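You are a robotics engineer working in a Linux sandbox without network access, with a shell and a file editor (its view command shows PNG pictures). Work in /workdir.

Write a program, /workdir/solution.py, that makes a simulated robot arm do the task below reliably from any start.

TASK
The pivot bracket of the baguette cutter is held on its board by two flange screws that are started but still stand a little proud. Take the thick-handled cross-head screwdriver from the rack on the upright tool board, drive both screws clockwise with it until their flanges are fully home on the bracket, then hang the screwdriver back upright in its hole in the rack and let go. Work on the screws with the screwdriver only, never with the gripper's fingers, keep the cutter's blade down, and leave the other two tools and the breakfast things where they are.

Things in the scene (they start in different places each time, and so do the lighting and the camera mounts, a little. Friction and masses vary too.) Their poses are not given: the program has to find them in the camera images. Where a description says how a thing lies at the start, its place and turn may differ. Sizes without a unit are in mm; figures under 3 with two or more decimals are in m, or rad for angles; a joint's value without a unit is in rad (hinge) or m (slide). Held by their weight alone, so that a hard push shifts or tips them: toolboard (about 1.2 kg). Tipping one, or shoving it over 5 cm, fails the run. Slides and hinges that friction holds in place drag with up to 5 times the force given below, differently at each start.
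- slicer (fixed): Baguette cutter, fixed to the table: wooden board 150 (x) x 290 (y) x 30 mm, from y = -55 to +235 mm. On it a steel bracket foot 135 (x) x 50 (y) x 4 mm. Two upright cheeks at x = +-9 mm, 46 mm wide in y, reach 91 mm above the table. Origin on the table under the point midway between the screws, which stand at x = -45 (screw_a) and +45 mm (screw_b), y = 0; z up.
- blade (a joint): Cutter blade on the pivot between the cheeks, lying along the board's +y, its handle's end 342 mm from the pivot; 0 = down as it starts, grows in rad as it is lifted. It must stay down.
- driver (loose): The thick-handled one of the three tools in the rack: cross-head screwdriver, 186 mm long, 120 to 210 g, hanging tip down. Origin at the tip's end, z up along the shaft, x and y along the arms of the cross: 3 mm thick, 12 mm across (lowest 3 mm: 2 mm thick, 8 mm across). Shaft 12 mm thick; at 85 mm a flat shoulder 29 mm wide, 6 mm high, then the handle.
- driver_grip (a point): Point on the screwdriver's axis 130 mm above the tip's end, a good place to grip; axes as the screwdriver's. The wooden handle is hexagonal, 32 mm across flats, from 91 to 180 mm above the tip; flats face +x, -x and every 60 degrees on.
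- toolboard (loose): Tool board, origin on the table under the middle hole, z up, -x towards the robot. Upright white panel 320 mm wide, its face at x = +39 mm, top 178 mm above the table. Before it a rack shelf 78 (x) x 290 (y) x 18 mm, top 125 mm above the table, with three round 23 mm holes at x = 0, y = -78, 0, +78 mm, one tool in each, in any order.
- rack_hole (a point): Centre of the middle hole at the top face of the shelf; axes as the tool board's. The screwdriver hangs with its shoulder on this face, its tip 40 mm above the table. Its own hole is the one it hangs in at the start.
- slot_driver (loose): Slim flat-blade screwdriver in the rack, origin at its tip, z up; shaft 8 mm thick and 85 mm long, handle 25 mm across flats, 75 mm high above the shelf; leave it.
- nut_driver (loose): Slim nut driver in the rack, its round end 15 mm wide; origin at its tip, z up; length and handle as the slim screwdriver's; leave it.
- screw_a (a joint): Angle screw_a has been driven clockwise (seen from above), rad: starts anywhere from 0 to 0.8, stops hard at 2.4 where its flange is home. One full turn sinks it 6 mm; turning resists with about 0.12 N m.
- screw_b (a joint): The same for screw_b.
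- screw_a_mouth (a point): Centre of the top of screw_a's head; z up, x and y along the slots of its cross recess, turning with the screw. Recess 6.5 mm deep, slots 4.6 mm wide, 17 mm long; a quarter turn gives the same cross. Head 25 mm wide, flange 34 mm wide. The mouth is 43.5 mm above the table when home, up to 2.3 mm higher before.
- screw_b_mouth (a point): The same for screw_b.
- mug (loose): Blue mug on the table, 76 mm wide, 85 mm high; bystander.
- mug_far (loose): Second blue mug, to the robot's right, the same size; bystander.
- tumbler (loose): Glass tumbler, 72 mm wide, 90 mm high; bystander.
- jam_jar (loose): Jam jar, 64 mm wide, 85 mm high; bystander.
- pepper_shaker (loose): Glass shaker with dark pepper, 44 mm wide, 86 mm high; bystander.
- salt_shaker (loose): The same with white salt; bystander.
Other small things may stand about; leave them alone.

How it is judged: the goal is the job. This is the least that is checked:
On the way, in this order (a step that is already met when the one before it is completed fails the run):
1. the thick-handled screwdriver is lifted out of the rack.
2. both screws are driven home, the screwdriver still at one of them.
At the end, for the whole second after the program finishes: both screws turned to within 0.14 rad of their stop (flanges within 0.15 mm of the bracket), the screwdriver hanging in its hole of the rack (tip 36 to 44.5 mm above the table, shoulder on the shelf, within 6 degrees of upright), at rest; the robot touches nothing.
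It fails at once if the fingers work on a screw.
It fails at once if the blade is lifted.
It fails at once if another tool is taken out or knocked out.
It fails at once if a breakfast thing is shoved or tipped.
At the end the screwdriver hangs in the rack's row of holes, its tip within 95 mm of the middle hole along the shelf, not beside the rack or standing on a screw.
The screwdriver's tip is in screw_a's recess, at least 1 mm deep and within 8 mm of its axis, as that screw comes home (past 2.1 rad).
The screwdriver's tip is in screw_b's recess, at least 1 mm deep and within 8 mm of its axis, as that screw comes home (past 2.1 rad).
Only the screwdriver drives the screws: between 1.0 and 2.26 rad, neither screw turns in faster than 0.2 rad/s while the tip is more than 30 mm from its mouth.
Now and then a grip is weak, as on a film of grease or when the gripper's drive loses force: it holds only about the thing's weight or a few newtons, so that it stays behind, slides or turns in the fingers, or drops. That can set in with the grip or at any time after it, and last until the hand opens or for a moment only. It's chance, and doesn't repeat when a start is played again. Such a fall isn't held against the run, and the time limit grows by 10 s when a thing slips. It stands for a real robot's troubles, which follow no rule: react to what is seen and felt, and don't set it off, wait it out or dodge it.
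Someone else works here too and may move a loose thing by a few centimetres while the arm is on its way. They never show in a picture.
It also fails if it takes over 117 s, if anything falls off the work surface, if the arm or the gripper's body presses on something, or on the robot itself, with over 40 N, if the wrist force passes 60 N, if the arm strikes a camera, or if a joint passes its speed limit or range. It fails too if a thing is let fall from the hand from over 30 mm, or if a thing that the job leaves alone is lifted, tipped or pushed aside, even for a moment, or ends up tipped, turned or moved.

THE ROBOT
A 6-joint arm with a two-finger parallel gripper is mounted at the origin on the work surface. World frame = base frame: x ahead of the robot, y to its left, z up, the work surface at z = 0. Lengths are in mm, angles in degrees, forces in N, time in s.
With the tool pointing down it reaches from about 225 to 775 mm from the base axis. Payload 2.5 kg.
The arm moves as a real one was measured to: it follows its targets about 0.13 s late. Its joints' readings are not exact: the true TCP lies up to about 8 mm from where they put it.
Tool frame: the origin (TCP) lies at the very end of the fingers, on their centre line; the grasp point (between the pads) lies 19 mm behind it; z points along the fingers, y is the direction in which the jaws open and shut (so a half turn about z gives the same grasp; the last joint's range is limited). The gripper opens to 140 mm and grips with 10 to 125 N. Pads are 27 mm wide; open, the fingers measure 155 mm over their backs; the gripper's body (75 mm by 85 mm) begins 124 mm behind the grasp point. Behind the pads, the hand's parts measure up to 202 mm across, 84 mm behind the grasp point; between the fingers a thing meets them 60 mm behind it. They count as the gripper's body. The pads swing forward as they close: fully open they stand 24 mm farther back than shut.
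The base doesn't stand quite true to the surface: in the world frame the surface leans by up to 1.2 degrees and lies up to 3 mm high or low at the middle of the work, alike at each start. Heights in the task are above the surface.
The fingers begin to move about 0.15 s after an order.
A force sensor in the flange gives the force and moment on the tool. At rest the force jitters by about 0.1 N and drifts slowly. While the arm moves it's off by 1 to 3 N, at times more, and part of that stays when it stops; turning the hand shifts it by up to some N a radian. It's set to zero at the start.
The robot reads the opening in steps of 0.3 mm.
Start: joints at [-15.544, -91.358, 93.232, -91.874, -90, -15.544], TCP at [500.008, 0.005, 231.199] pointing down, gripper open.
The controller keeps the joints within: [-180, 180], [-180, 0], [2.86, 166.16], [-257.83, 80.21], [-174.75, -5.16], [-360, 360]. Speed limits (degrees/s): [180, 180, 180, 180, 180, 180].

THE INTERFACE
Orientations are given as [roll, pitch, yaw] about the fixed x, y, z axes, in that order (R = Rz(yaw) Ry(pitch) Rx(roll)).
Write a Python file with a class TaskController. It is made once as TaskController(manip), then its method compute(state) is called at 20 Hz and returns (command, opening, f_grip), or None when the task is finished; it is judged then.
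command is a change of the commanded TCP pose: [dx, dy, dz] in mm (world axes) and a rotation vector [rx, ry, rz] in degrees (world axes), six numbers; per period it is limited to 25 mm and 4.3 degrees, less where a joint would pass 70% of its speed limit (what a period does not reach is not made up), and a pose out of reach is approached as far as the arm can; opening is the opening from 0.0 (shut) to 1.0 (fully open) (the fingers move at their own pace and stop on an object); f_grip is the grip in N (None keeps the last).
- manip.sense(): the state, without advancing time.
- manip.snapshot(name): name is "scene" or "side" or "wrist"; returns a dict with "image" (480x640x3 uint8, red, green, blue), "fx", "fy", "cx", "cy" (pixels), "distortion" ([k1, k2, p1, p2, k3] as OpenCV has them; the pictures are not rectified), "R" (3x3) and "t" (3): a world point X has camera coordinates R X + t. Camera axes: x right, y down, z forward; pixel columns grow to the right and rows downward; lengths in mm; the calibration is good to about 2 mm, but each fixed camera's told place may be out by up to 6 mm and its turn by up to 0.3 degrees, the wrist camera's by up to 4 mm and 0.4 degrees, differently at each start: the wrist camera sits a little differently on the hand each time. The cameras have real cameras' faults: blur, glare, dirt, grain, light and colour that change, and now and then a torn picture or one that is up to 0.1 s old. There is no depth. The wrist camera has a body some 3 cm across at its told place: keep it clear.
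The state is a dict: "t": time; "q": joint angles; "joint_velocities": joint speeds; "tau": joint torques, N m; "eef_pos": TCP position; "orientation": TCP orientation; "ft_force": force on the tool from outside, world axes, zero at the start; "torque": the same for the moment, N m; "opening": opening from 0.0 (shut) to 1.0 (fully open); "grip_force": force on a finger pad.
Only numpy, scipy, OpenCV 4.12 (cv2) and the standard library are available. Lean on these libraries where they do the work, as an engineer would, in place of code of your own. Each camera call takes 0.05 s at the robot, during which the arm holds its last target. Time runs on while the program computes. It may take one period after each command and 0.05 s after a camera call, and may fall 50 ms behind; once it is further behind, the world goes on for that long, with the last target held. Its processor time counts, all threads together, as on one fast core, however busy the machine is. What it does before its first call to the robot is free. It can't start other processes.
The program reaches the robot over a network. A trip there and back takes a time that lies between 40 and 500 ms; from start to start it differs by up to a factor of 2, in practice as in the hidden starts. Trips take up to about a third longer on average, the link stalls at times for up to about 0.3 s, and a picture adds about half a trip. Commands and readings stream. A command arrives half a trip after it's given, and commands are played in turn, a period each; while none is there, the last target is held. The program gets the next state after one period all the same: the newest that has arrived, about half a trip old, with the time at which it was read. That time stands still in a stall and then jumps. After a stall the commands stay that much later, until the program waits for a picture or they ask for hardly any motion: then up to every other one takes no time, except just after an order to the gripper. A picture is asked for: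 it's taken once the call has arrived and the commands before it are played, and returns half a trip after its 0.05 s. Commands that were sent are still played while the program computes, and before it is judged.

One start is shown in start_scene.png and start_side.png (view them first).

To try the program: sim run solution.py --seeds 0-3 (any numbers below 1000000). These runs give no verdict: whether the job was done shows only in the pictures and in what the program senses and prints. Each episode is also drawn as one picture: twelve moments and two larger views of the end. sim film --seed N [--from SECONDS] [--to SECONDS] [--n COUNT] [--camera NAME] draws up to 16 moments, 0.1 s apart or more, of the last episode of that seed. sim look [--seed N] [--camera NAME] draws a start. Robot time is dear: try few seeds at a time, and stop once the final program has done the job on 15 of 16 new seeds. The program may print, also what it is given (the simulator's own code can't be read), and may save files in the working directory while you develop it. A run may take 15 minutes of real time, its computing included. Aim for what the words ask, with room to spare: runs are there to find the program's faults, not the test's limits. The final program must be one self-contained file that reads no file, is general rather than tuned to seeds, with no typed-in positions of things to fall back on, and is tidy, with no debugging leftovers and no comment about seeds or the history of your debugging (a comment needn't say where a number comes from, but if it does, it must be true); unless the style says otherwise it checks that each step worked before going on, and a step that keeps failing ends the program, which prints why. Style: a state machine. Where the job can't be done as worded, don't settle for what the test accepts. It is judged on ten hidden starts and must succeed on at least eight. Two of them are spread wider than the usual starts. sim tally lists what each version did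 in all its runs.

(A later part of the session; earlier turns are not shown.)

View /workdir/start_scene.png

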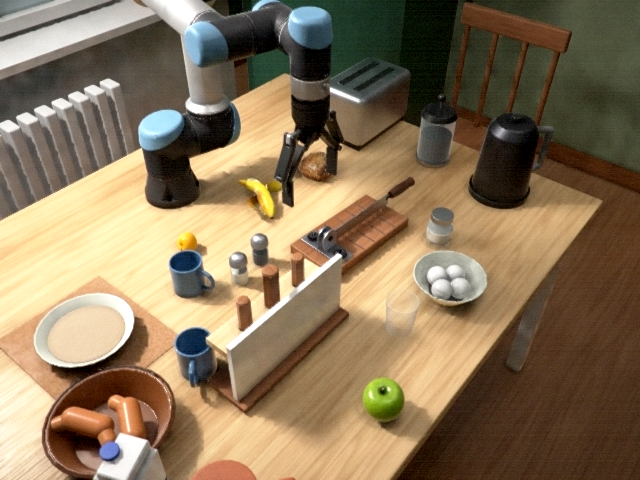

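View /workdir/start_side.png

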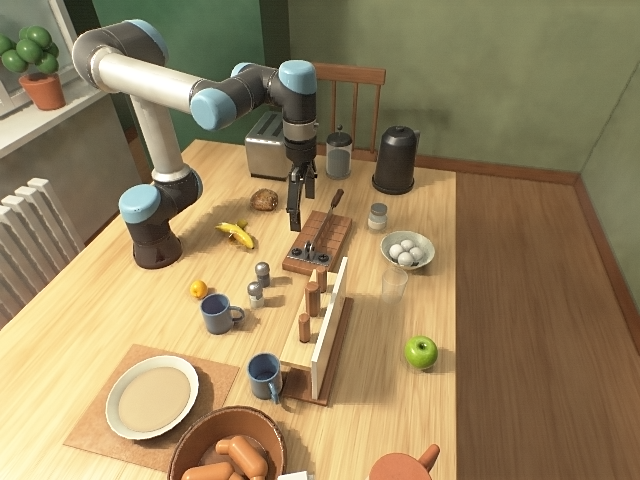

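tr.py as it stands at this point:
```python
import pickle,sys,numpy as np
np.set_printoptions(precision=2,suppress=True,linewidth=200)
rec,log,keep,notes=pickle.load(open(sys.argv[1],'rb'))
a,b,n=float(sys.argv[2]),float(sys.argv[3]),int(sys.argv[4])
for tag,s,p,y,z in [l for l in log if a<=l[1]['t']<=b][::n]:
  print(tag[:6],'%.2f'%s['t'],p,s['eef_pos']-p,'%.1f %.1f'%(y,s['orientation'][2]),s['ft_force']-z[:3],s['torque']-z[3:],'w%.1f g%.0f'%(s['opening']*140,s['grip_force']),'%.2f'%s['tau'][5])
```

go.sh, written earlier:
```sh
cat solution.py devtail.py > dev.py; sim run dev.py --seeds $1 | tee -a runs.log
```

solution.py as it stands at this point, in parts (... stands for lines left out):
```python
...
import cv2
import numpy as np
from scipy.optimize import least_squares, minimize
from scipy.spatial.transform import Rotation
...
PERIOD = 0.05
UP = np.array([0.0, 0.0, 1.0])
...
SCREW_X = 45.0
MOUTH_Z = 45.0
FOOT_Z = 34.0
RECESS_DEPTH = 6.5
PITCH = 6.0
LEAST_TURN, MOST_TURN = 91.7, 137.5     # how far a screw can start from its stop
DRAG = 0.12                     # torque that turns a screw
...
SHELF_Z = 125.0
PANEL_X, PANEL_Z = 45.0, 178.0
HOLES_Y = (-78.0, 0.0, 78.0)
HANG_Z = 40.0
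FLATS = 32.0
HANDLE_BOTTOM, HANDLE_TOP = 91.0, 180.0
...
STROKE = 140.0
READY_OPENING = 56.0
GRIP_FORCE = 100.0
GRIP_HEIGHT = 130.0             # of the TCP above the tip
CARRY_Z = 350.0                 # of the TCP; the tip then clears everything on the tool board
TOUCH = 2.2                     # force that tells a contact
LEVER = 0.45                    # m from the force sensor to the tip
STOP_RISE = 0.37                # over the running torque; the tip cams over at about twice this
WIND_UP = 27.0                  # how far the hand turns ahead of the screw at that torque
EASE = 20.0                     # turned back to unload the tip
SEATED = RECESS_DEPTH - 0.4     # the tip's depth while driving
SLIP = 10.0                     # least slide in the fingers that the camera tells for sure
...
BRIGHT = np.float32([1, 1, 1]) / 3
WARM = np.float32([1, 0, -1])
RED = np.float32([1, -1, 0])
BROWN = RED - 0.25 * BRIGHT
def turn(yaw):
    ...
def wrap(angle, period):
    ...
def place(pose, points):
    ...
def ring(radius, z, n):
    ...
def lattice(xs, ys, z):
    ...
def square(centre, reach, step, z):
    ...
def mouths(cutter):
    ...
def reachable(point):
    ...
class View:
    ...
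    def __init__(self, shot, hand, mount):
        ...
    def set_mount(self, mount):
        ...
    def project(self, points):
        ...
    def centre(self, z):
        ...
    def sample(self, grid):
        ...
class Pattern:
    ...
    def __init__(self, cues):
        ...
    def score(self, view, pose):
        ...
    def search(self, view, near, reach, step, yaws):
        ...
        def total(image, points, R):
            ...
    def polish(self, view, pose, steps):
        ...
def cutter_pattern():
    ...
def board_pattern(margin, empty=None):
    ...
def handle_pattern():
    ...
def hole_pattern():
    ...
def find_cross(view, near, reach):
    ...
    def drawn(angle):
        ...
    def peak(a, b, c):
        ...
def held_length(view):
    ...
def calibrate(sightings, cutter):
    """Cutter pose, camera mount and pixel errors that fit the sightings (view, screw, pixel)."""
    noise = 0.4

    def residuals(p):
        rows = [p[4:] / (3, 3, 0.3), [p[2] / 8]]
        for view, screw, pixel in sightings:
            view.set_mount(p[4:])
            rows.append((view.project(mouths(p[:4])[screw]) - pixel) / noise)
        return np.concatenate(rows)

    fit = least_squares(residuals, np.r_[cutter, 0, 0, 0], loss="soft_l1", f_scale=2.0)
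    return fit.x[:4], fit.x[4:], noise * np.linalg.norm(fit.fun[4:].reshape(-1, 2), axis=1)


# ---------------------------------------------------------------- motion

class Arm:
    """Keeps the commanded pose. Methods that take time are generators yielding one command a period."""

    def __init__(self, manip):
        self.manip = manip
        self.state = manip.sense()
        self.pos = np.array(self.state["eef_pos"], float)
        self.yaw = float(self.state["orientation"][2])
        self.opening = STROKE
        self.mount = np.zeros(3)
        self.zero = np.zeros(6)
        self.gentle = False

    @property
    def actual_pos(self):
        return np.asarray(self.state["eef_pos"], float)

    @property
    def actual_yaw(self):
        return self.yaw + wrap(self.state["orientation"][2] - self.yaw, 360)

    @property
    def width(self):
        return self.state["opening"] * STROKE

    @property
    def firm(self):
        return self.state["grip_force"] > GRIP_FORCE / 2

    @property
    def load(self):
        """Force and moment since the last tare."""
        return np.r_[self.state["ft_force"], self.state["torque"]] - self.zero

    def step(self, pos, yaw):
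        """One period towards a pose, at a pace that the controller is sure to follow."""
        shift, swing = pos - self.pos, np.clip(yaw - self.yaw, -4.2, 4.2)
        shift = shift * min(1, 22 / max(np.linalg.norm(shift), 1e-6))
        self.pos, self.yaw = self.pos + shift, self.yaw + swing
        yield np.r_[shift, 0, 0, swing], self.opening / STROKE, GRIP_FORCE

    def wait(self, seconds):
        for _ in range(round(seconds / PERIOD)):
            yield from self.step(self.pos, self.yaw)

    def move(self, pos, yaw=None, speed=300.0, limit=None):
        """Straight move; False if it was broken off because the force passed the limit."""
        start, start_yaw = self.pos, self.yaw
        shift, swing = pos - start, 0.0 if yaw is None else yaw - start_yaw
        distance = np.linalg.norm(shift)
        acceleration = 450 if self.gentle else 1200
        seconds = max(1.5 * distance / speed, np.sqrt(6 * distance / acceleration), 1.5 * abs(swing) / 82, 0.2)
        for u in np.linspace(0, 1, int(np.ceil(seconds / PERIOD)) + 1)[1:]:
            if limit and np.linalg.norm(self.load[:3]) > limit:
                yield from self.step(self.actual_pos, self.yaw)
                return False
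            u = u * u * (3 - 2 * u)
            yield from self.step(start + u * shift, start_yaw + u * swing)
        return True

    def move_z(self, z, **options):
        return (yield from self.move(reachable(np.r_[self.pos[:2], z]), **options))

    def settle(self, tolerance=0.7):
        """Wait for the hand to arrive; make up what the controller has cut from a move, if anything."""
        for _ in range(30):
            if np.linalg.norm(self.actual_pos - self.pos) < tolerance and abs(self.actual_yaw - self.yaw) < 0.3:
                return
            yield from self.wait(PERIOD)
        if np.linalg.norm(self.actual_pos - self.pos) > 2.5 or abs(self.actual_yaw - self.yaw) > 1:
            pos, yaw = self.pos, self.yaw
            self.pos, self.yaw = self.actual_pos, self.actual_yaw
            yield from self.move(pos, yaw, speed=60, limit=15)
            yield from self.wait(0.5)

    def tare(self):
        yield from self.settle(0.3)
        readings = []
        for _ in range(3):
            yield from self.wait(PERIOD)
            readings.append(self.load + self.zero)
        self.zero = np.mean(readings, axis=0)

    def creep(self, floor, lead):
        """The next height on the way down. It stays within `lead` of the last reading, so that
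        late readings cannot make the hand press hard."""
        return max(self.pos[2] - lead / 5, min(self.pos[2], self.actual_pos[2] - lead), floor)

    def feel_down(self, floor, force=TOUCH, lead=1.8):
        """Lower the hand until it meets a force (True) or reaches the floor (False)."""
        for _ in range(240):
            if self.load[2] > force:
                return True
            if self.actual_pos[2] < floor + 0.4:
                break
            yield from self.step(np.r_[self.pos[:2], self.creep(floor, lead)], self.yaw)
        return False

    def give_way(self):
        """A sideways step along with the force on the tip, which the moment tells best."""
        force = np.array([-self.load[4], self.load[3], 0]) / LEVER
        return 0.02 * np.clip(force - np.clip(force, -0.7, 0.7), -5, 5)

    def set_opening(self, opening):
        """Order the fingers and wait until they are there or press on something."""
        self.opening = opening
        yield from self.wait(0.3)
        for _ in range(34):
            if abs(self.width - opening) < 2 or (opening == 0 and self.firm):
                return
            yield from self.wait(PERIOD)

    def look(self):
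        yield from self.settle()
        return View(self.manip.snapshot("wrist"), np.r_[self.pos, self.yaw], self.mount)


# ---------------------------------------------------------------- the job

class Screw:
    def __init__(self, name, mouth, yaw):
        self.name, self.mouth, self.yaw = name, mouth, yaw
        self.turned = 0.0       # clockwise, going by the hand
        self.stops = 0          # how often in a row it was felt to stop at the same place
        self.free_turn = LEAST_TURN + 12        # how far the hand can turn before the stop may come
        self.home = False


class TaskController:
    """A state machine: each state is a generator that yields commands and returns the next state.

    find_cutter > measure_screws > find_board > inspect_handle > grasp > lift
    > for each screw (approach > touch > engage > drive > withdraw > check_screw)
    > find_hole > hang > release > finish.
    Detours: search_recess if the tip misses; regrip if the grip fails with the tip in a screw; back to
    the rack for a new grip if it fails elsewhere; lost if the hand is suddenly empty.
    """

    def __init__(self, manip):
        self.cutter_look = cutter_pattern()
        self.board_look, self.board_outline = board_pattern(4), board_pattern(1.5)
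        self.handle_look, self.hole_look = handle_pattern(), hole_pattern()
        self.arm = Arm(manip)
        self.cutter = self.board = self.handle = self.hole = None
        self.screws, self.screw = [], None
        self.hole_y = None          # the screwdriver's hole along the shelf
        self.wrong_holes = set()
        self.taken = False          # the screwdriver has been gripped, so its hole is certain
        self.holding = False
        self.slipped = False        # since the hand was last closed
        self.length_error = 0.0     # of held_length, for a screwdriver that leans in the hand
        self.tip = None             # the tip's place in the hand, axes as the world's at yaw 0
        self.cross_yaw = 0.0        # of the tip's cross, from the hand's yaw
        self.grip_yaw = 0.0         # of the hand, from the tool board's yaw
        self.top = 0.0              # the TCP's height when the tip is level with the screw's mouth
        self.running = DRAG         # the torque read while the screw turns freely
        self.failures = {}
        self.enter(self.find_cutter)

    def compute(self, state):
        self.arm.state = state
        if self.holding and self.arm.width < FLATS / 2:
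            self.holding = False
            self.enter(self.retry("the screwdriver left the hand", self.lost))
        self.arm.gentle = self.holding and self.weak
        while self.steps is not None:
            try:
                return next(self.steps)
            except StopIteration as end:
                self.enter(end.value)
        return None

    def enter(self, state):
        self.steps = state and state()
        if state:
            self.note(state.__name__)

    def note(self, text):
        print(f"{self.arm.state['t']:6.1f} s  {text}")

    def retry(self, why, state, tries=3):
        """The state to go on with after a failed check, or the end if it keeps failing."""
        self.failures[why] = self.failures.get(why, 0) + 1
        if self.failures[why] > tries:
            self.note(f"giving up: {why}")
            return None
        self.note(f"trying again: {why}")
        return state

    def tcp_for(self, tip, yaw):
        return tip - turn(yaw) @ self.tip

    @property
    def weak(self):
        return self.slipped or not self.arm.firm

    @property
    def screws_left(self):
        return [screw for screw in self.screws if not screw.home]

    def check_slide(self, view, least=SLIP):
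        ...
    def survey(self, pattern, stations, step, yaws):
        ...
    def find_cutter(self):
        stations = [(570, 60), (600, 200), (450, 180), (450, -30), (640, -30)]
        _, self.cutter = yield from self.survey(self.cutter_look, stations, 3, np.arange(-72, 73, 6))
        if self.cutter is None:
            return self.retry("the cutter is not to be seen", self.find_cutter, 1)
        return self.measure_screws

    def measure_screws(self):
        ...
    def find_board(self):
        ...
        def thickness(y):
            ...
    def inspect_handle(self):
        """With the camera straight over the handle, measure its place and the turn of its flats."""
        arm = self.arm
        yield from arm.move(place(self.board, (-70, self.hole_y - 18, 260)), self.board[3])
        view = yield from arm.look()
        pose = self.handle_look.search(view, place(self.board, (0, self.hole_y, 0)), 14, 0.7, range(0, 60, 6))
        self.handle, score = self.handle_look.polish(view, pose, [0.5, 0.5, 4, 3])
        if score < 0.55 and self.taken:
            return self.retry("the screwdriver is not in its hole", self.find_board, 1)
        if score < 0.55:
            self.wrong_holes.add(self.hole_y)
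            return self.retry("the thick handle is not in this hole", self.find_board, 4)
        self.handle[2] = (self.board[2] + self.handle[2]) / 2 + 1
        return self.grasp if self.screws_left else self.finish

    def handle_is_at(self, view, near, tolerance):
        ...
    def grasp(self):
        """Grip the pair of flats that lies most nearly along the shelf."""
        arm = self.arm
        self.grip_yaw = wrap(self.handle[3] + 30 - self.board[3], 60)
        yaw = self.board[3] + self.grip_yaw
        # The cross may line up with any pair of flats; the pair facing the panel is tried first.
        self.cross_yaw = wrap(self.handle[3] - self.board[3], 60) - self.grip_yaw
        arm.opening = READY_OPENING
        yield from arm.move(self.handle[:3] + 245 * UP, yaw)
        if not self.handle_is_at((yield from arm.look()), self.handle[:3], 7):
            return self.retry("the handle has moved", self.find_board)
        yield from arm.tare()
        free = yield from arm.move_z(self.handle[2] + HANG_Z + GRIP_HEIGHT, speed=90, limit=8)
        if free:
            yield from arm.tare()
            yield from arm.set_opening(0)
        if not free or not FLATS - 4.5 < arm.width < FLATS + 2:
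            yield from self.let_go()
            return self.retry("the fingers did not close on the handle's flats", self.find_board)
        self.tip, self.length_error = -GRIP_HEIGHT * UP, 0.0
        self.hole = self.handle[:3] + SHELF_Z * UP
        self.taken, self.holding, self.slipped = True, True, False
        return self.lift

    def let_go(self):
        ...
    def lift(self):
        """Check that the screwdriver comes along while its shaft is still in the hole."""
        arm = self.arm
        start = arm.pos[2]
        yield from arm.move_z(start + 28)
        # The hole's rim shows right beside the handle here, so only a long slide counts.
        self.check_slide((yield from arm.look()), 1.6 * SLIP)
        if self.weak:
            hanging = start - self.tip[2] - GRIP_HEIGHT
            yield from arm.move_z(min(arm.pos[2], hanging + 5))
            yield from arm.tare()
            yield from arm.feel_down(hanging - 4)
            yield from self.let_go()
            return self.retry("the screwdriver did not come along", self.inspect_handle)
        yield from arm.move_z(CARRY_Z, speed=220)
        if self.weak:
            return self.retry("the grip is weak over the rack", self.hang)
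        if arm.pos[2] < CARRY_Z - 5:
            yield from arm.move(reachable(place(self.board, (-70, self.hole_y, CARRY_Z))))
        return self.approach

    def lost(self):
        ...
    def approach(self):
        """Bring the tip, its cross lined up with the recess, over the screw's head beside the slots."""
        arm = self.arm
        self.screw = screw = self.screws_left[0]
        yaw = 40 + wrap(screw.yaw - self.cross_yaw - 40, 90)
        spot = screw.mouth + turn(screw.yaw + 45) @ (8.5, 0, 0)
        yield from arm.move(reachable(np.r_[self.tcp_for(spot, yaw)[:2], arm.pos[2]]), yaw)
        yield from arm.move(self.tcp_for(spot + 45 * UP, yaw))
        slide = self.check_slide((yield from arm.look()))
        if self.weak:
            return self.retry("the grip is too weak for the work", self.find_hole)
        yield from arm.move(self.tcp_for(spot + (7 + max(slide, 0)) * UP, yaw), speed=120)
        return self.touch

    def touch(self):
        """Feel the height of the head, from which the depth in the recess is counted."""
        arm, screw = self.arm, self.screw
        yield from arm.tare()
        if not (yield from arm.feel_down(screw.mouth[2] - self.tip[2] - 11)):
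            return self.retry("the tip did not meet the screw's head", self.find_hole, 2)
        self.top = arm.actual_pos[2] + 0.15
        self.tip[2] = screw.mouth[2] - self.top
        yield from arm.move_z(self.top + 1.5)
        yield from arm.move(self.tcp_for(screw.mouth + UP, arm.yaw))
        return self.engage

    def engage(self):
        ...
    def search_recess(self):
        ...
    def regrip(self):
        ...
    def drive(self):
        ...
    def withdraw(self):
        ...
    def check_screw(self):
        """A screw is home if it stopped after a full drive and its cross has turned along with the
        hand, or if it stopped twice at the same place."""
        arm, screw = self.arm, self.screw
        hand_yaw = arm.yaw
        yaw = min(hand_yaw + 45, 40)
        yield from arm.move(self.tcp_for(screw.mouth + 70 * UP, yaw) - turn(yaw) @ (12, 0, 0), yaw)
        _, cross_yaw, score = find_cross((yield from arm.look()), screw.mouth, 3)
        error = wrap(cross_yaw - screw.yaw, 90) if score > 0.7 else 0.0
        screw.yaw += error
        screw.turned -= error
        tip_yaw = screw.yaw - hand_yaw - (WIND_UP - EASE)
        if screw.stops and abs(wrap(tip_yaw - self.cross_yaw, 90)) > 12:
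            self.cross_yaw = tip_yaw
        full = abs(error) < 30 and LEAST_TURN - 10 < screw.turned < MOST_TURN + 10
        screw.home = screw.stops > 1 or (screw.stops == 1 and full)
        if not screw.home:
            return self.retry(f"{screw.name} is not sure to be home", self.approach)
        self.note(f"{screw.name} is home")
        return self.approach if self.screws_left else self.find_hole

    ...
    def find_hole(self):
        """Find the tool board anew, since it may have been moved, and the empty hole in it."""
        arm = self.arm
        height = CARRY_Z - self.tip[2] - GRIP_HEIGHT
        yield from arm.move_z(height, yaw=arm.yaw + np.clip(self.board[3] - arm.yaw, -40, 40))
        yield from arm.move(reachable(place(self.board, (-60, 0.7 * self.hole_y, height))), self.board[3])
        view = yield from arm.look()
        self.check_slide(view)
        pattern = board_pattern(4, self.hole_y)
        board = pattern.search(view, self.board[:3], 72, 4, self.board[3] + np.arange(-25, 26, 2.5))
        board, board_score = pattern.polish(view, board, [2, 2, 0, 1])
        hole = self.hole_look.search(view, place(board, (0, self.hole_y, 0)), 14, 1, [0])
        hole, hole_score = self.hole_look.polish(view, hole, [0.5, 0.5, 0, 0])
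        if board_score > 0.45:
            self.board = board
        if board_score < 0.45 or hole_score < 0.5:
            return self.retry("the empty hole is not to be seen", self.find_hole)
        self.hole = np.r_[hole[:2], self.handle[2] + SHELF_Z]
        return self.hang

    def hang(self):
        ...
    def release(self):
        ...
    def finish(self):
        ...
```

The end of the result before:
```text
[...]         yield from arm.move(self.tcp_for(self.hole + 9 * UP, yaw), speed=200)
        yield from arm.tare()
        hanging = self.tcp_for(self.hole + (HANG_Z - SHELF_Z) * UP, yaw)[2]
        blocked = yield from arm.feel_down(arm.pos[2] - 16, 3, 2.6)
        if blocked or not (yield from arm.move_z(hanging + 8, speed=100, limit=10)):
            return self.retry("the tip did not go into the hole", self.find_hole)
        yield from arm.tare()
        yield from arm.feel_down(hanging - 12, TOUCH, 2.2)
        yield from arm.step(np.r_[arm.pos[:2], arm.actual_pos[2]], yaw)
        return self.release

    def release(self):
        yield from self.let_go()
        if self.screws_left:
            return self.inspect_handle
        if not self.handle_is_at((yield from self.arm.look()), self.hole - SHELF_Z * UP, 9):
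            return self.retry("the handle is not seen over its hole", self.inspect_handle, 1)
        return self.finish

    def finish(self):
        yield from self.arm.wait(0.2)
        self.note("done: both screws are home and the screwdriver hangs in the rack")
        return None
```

```bash
cd /workdir; python3 tr.py d/s_03730558.pkl 29.5 32 4; python3 - <<'E'
s=open('solution.py').read()
def rep(a,b):
    global s
    assert s.count(a)==1,a
    s=s.replace(a,b)
rep('''    @property
    def screws_left''','''    @property
    def aside(self):
        """0, 1 or -1, changing with each failed check, so that a new look is past any dirt on the lens."""
        return (0, 1, -1)[sum(self.failures.values()) % 3]

    @property
    def screws_left''')
rep("(-70, self.hole_y - 18, 260)","(-70, self.hole_y - 18 + 9 * self.aside, 260)")
rep('''self.handle[:3] + 245 * UP, yaw)''','''self.handle[:3] + (0, 15 * self.aside, 245), yaw)''')
rep('''        yield from arm.tare()
        free =''','''        yield from arm.move(self.handle[:3] + 240 * UP)
        yield from arm.tare()
        free =''')
rep("(-60, 0.7 * self.hole_y, height)","(-60, 0.7 * self.hole_y + 25 * self.aside, height)")
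rep('''        self.screw = screw = self.screws_left[0]
''','''        if self.weak:
            return self.back_to_rack()
        self.screw = screw = self.screws_left[0]
''')
rep('''            return self.retry("the grip is too weak for the work", self.find_hole)
''','''            return self.back_to_rack()
''')
rep('''        return self.engage

''','''        return self.back_to_rack() if self.weak else self.engage

''')
rep('''    def tcp_for(''','''    def back_to_rack(self):
        return self.retry("the grip is too weak for the work", self.find_hole)

    def tcp_for(''')
rep('''f"{screw.name} is home"''','''f"{screw.name} is home, its cross at {(self.cutter[3] - screw.yaw) % 90:.0f} degrees to the cutter"''')
rep('''        stations = [(570, 60)''','''        stations = [(570, 60)''')
open('solution.py','w').write(s)
E
awk 'length>120' solution.py; cat > fin.sh <<'E'
sim run solution.py --seeds $1 | tee -a final.log | grep -v -E "s  [a-z_]+$|printed|drawn"
E
bash fin.sh 100-107
```

```text
grasp 29.53 [ 544.31 -252.58  172.83] [-0.04  0.02  2.3 ] 27.5 27.5 [ 0.55 -0.13 -0.52] [-0.   -0.01 -0.01] w56.0 g0 -0.02
grasp 29.73 [ 544.31 -252.58  172.83] [-0.02  0.01  0.08] 27.5 27.5 [ 0.95 -0.1   0.06] [ 0.01 -0.   -0.02] w56.0 g0 -0.02
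grasp 29.93 [ 544.31 -252.58  172.83] [-0. -0. -0.] 27.5 27.5 [-0.06 -0.05  0.24] [-0.01  0.   -0.  ] w56.0 g0 0.00
grasp 30.12 [ 544.31 -252.58  172.83] [-0.   -0.   -0.01] 27.5 27.5 [0.06 0.   0.12] [-0.01 -0.01 -0.  ] w56.0 g0 0.01
grasp 30.32 [ 544.31 -252.58  172.83] [-0.01 -0.   -0.01] 27.5 27.5 [-0.15 -0.06  0.03] [-0.01 -0.01 -0.  ] w37.9 g0 -0.10
lift 30.51 [ 544.31 -252.58  186.83] [  0.16  -0.13 -13.67] 27.5 27.5 [-0.1   0.05  3.19] [-0.03 -0.03 -0.  ] w29.9 g98 0.01
lift 30.72 [ 544.31 -252.58  200.83] [ -0.16   0.12 -27.21] 27.5 27.5 [-0.37  0.12 -2.51] [0.01 0.01 0.01] w31.4 g24 0.02
lift 30.93 [ 544.31 -252.58  200.83] [ -0.07   0.05 -11.48] 27.5 27.5 [-0.04 -0.2  -1.99] [-0.01 -0.   -0.01] w31.4 g24 -0.00
lift 31.12 [ 544.31 -252.58  200.83] [ 0.04 -0.03 -0.93] 27.5 27.5 [-0.21  0.04 -1.8 ] [-0.02 -0.01 -0.  ] w31.4 g24 -0.05
lift 31.60 [ 544.31 -252.58  194.87] [-0.08  0.06  5.77] 27.5 27.5 [-0.24  0.22 -2.39] [-0.03 -0.01 -0.  ] w31.4 g24 0.02
lift 31.81 [ 544.31 -252.58  183.79] [-0.03  0.02 15.33] 27.5 27.5 [-0.29 -0.06 -1.97] [-0.03 -0.01 -0.  ] w31.4 g24 -0.02
lift 31.98 [ 544.31 -252.58  177.83] [-0.03  0.02 15.55] 27.5 27.5 [-0.28  0.1  -1.07] [-0.    0.    0.01] w31.4 g24 -0.02
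        yield from arm.move(reachable(place(self.board, (-60, 0.7 * self.hole_y + 25 * self.aside, height))), self.board[3])
seed 100: ran (75.86 s, 0.06 s of it while the program computed)
  peaks (forces smoothed over 0.04 s; joint_speed as a share of its limit): {'wrist_N': 21.93, 'joint_speed': 0.45}
      36.1 s  screw_a turned 109 degrees, to a stop
      39.5 s  screw_a is home, its cross at 28 degrees to the cutter
      55.4 s  screw_b turned 109 degrees, to a stop
      58.6 s  screw_b is home, its cross at 78 degrees to the cutter
      74.2 s  done: both screws are home and the screwdriver hangs in the rack
seed 101: ran (65.08 s, 0.05 s of it while the program computed)
  peaks (forces smoothed over 0.04 s; joint_speed as a share of its limit): {'wrist_N': 16.21, 'joint_speed': 0.45}
      30.8 s  screw_a turned 87 degrees, to a stop
      33.6 s  screw_a is home, its cross at 26 degrees to the cutter
      46.3 s  screw_b turned 111 degrees, to a stop
      49.1 s  screw_b is home, its cross at 77 degrees to the cutter
      63.5 s  done: both screws are home and the screwdriver hangs in the rack
seed 102: ran (64.35 s, 0.06 s of it while the program computed)
  peaks (forces smoothed over 0.04 s; joint_speed as a share of its limit): {'wrist_N': 16.05, 'joint_speed': 0.46}
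      31.6 s  screw_a turned 122 degrees, to a stop
      34.4 s  screw_a is home, its cross at 28 degrees to the cutter
      46.9 s  screw_b turned 110 degrees, to a stop
      49.9 s  screw_b is home, its cross at 76 degrees to the cutter
      62.9 s  done: both screws are home and the screwdriver hangs in the rack
seed 103: ran (68.84 s, 0.05 s of it while the program computed)
  peaks (forces smoothed over 0.04 s; joint_speed as a share of its limit): {'wrist_N': 16.66, 'joint_speed': 0.45}
      34.3 s  screw_a turned 114 degrees, to a stop
      37.3 s  screw_a is home, its cross at 27 degrees to the cutter
      51.8 s  screw_b turned 105 degrees, to a stop
      54.8 s  screw_b is home, its cross at 75 degrees to the cutter
      67.3 s  done: both screws are home and the screwdriver hangs in the rack
seed 104: ran (70.03 s, 0.06 s of it while the program computed)
  peaks (forces smoothed over 0.04 s; joint_speed as a share of its limit): {'wrist_N': 13.86, 'joint_speed': 0.45}
      35.0 s  screw_a turned 117 degrees, to a stop
      38.0 s  screw_a is home, its cross at 24 degrees to the cutter
      51.8 s  screw_b turned 99 degrees, to a stop
      55.0 s  screw_b is home, its cross at 73 degrees to the cutter
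      68.5 s  done: both screws are home and the screwdriver hangs in the rack
seed 105: ran (76.17 s, 0.06 s of it while the program computed)
  peaks (forces smoothed over 0.04 s; joint_speed as a share of its limit): {'wrist_N': 13.65, 'joint_speed': 0.46}
      36.1 s  screw_a turned 109 degrees, to a stop
      39.2 s  screw_a is home, its cross at 26 degrees to the cutter
      55.8 s  screw_b turned 123 degrees, to a stop
      59.0 s  screw_b is home, its cross at 77 degrees to the cutter
      74.6 s  done: both screws are home and the screwdriver hangs in the rack
seed 106: ran (64.51 s, 0.05 s of it while the program computed)
  peaks (forces smoothed over 0.04 s; joint_speed as a share of its limit): {'wrist_N': 17.63, 'joint_speed': 0.45}
      30.2 s  screw_a turned 90 degrees, to a stop
      33.0 s  screw_a is home, its cross at 26 degrees to the cutter
      46.8 s  screw_b turned 129 degrees, to a stop
      49.6 s  screw_b is home, its cross at 76 degrees to the cutter
      63.0 s  done: both screws are home and the screwdriver hangs in the rack
seed 107: ran (84.53 s, 0.06 s of it while the program computed)
  peaks (forces smoothed over 0.04 s; joint_speed as a share of its limit): {'wrist_N': 17.76, 'joint_speed': 0.55}
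      22.3 s  trying again: the screwdriver did not come along
      42.6 s  screw_a turned 109 degrees, to a stop
      45.4 s  screw_a is home, its cross at 28 degrees to the cutter
      58.7 s  screw_b turned 128 degrees, to a stop
      61.5 s  screw_b is home, its cross at 77 degrees to the cutter
      64.0 s  trying again: the empty hole is not to be seen
      65.2 s  trying again: the empty hole is not to be seen
      76.2 s  trying again: the handle is not seen over its hole
      77.5 s  trying again: the screwdriver is not in its hole
      82.8 s  giving up: the screwdriver is not in its hole
8 run
```

View /workdir/pics/film_55_107.png

```bash
cd /workdir; grep "107 drawn" final.log; sed -n '/^seed 107: /,/giving/p' final.log; sim film --seed 107 --from 60 --to 83 --n 16 --camera wrist
```

```text
The path /workdir/pics/film_55_107.png does not exist. Please provide a valid path.
```

```text
seed 107 drawn, picture: /workdir/pics/film_54_107.png
seed 107: ran (84.53 s, 0.06 s of it while the program computed)
  peaks (forces smoothed over 0.04 s; joint_speed as a share of its limit): {'wrist_N': 17.76, 'joint_speed': 0.55}
  printed:
       0.0 s  find_cutter
       1.4 s  measure_screws
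       7.8 s  find_board
      11.3 s  inspect_handle
      13.0 s  grasp
      17.6 s  lift
      22.3 s  trying again: the screwdriver did not come along
      22.3 s  inspect_handle
      23.3 s  grasp
      27.9 s  lift
      30.1 s  approach
      33.2 s  touch
      35.5 s  engage
      37.8 s  drive
      42.6 s  screw_a turned 109 degrees, to a stop
      42.9 s  withdraw
      43.8 s  check_screw
      45.4 s  screw_a is home, its cross at 28 degrees to the cutter
      45.4 s  approach
      48.0 s  touch
      50.5 s  engage
      52.6 s  drive
      58.7 s  screw_b turned 128 degrees, to a stop
      59.0 s  withdraw
      59.9 s  check_screw
      61.5 s  screw_b is home, its cross at 77 degrees to the cutter
      61.5 s  find_hole
      64.0 s  trying again: the empty hole is not to be seen
      64.0 s  find_hole
      65.2 s  trying again: the empty hole is not to be seen
      65.2 s  find_hole
      66.5 s  hang
      74.6 s  release
      76.2 s  trying again: the handle is not seen over its hole
      76.2 s  inspect_handle
      77.5 s  trying again: the screwdriver is not in its hole
      77.5 s  find_board
      81.0 s  inspect_handle
      82.8 s  giving up: the screwdriver is not in its hole
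picture: /workdir/pics/part_1_107.png
```

View /workdir/pics/film_54_107.png

View /workdir/pics/part_1_107.png

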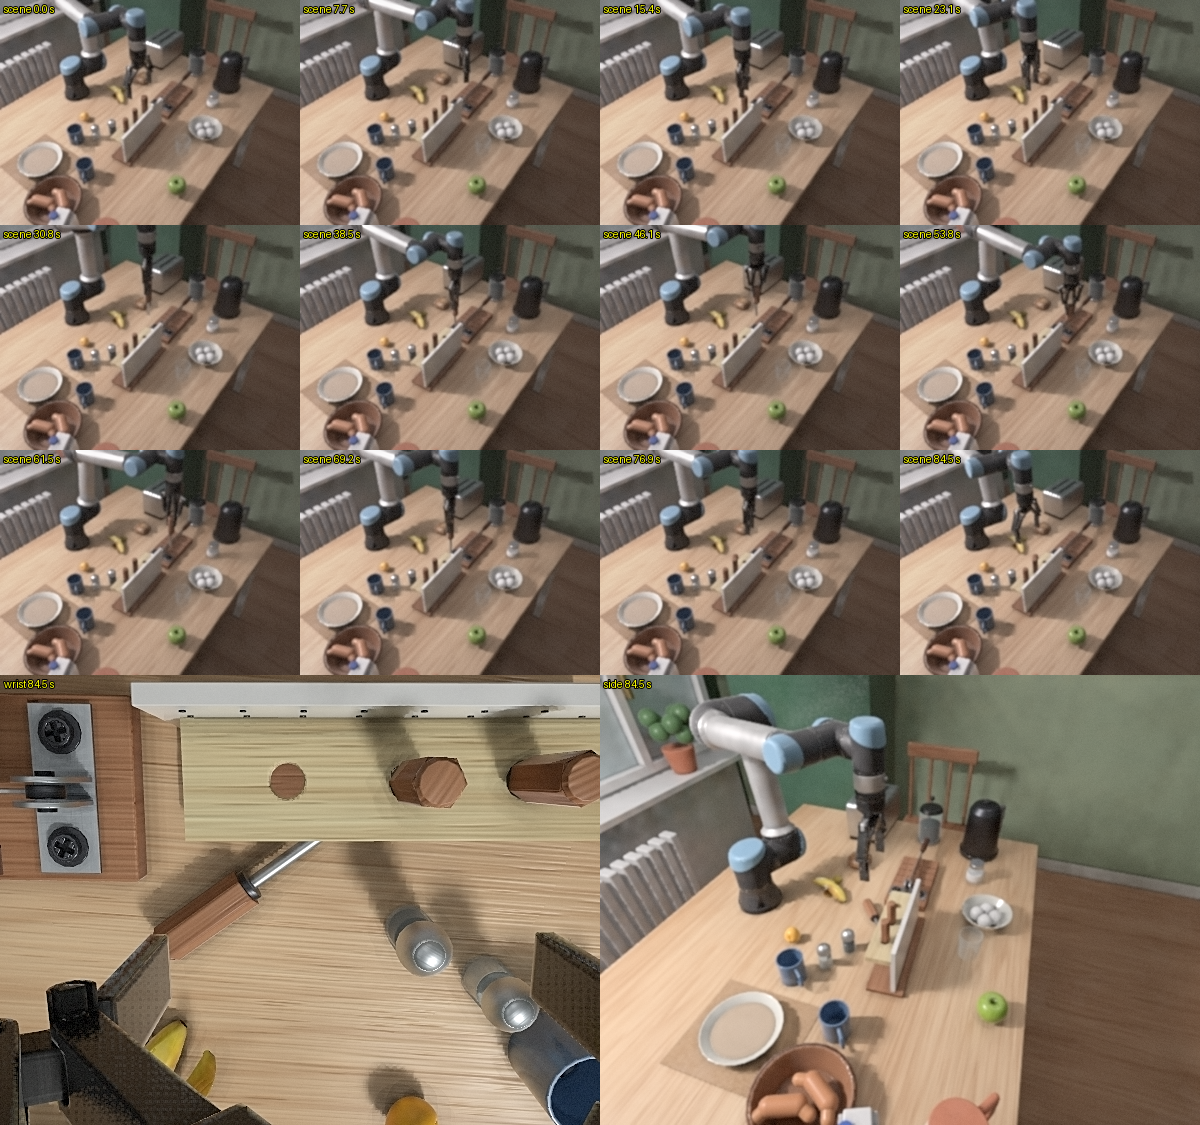

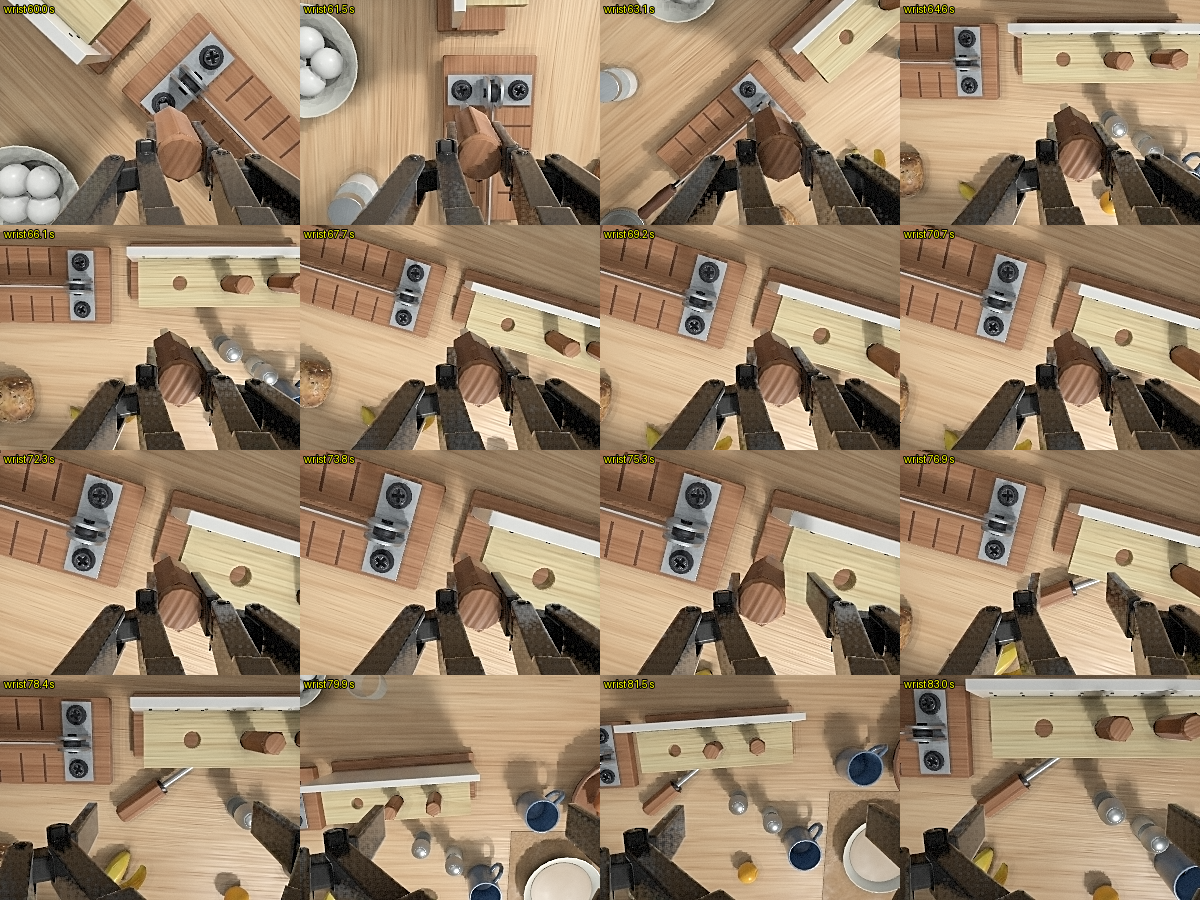

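```bash
cd /workdir; bash go.sh 107 | grep -v drawn | cut -c1-1200; cat > t10.py <<'E'
from solution import *
import pickle,glob
np.set_printoptions(precision=1,suppress=True,linewidth=200,legacy='1.25')
H=hole_pattern(); B=board_pattern(4); BF=board_pattern(1.5); ims=[]
for f in sorted(glob.glob('d/[rs]_*')):
  rec,log,keep,notes=pickle.load(open(f,'rb'))
  fh=[d for d in rec if d['tag']=='find_hole']
  if not fh: continue
  d=[d for d in rec if d['tag']=='find_board'][-1]; v=View(d,d['hand'],d['mount'])
  b,s=B.polish(v,B.search(v,np.r_[v.centre(100)[:2],0],270,4,np.arange(-50,51,2.5)),[2,2,0,2]); b,_=BF.polish(v,b,[1,1,3,.5])
  hy=min(HOLES_Y,key=lambda y:np.linalg.norm(place(b,(0,y,0))[:2]-keep['handle'][:2]))
  P=board_pattern(4,hy)
  for d in fh:
    v=View(d,d['hand'],d['mount'])
    q,s=P.polish(v,P.search(v,b[:3],72,4,b[3]+np.arange(-25,26,2.5)),[2,2,0,1])
    q0,s0=P.polish(v,b,[2,2,0,1])
    h,hs=H.polish(v,H.search(v,place(b,(0,hy,0)),14,1,[0]),[.5,.5,0,0])
    fs=[round(H.polish(v,H.search(v,place(b,(0,y,0)),14,1,[0]),[.5,.5,0,0])[1],2) for y in (-156,-78,0,78,156) if y!=hy]
    print(f,hy,'best',q-b,round(s,2),'true',round(s0,2),'hole',(h[:2]-keep['handle'][:2]),round(hs,2),fs)
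    if s0<.7: ims.append(cv2.resize(d['image'],(480,360)))
ims=ims[:12]
while len(ims)%4: ims.append(ims[0]*0)
cv2.imwrite('m.png',np.vstack([np.hstack(ims[i:i+4]) for i in range(0,len(ims),4)])[...,::-1])
E
python3 t10.py
```

View /workdir/m.png

```text
seed 107: ran (73.42 s, 0.05 s of it while the program computed)
  peaks (forces smoothed over 0.04 s; joint_speed as a share of its limit): {'wrist_N': 15.95, 'joint_speed': 0.54}
  printed:
    | find_cutter@0 p0.94 | measure_screws@1 x1/0.90 x63/0.78 x1/0.89 x63/0.77 x1/0.90 x62/0.81 | find_board@8 p0.61 p0.95 p0.85 | inspect_handle@11 p0.94 | grasp@13 | lift@18 L128 | approach@20 L130 | touch@23 | engage@25 T132.5 | drive@27 M0.2 <<screw_a turned 109 degrees, to a stop>> | withdraw@33 L130 | check_screw@34 x65/0.87 <<screw_a is home, its cross at 28 degrees to the cutter>> rel28 pk0.52 | approach@35 L130 | touch@38 | engage@40 T133.1 | drive@42 M0.0 <<screw_b turned 129 degrees, to a stop>> | withdraw@49 L130 | check_screw@49 x16/0.81 <<screw_b is home, its cross at 77 degrees to the cutter>> rel77 pk0.70 | find_hole@51 L128 p0.73 p0.27 <<trying again: the empty hole is not to be seen>> | find_hole@54 L131 p0.56 p0.57 | hang@55 | release@64 <<trying again: the handle is not seen over its hole>> | inspect_handle@65 p0.44 <<trying again: the screwdriver is not in its hole>> | find_board@66 p0.56 p0.85 p0.72 | inspect_handle@70 p0.34 <<giving up: the screwdriver is not in its hole>>
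    d/s_48483940.pkl [504.56 182.11   2.02   3.09] [530.21 -77.12   0.8    3.92]
1 run
d/r_07831707.pkl -78.0 best [-2.3  0.6  0.  -0. ] 0.89 true 0.89 hole [-1.5 -1.1] 0.77 [0.2, 0.41, 0.39, 0.22]
d/r_33051456.pkl 78.0 best [-3.8  6.6  0.  -0.2] 0.7 true 0.6 hole [-0.8  1.1] 0.87 [0.37, 0.54, 0.48, 0.41]
d/r_35810850.pkl 78.0 best [-1.5  7.5  0.  -0. ] 0.72 true 0.65 hole [-1.1  0.7] 0.81 [0.14, 0.36, 0.38, 0.16]
d/r_63017546.pkl -78.0 best [-1.8  1.9  0.  -0.1] 0.9 true 0.9 hole [-0.1  0.4] 0.86 [0.22, 0.41, 0.41, 0.23]
d/r_75207015.pkl 0.0 best [-2.1  2.   0.  -0. ] 0.84 true 0.84 hole [-1.2  1.2] 0.75 [0.23, 0.34, 0.29, 0.09]
d/r_83347017.pkl 0.0 best [-1.8 -0.5  0.  -0.1] 0.92 true 0.92 hole [-2.7 -0.1] 0.89 [0.2, 0.34, 0.37, 0.21]
d/s_03730558.pkl 0.0 best [-1.3 -0.6  0.   0.2] 0.94 true 0.94 hole [-2.8  3.3] 0.97 [0.42, 0.49, 0.45, 0.28]
d/s_22328535.pkl 78.0 best [-3.   1.8  0.   0. ] 0.69 true 0.69 hole [0.5 0.2] 0.9 [0.25, 0.49, 0.36, 0.27]
d/s_28065980.pkl -78.0 best [-0.5  0.6  0.   0.1] 0.8 true 0.8 hole [-0.6 -0.9] 0.79 [0.19, 0.37, 0.34, 0.21]
d/s_29316969.pkl 0.0 best [-2.4 -4.9  0.   0.3] 0.71 true 0.69 hole [-2.1  1.9] 0.85 [0.14, 0.46, 0.38, 0.15]
d/s_31224236.pkl -78.0 best [-1.4 -3.   0.   0.1] 0.91 true 0.82 hole [-2.1  1.2] 0.89 [0.14, 0.38, 0.38, 0.14]
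d/s_31279328.pkl -78.0 best [ 1.2  1.4  0.  -0.8] 0.67 true 0.67 hole [-0.7  2.7] 0.85 [0.2, 0.46, 0.42, 0.18]
d/s_31279328.pkl -78.0 best [ 0.2 -9.5  0.  -0.8] 0.71 true 0.67 hole [-0.8  2.8] 0.86 [0.2, 0.46, 0.43, 0.17]
d/s_34977350.pkl 78.0 best [-3.   1.   0.  -0.3] 0.68 true 0.68 hole [-1.   3.4] 0.91 [0.28, 0.46, 0.3, 0.25]
d/s_48483940.pkl 78.0 best [-6.5 69.7  0.   0.5] 0.73 true 0.67 hole [-10.2   2.9] 0.94 [0.16, 0.67, 0.58, 0.27]
d/s_48483940.pkl 78.0 best [-1.9  2.3  0.  -0. ] 0.59 true 0.59 hole [-10.2   3. ] 0.92 [0.0, 0.37, 0.62, 0.56]
d/s_52300271.pkl -78.0 best [  1.5 -12.1   0.   -0. ] 0.7 true 0.68 hole [-2.4  3. ] 0.82 [0.3, 0.44, 0.29, 0.24]
d/s_52300271.pkl -78.0 best [ 1.6  1.6  0.  -0.5] 0.68 true 0.68 hole [-2.4  3. ] 0.83 [0.29, 0.36, 0.32, 0.18]
d/s_60760390.pkl -78.0 best [-1.9 -1.9  0.  -0. ] 0.86 true 0.86 hole [-3.2 -0.6] 0.8 [0.3, 0.51, 0.7, 0.55]
d/s_64258717.pkl -78.0 best [ 0.3 -2.2  0.  -0.1] 0.79 true 0.79 hole [-1.2  0.3] 0.71 [0.19, 0.38, 0.19, 0.16]
d/s_74291284.pkl 0.0 best [-1.   0.5  0.  -0. ] 0.93 true 0.93 hole [-0.6 -0.2] 0.81 [0.33, 0.62, 0.5, 0.13]
d/s_89416530.pkl 0.0 best [-1.4 -0.4  0.  -0. ] 0.85 true 0.85 hole [1.3 2.7] 0.76 [0.24, 0.23, 0.33, 0.21]
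d/s_90713641.pkl 78.0 best [-1.3  1.   0.  -0. ] 0.68 true 0.68 hole [-1.7 -0. ] 0.93 [0.31, 0.45, 0.33, 0.25]
d/s_96076319.pkl -78.0 best [-2.2  0.3  0.   0. ] 0.82 true 0.82 hole [-2.6  3.2] 0.8 [0.16, 0.35, 0.17, 0.16]
```

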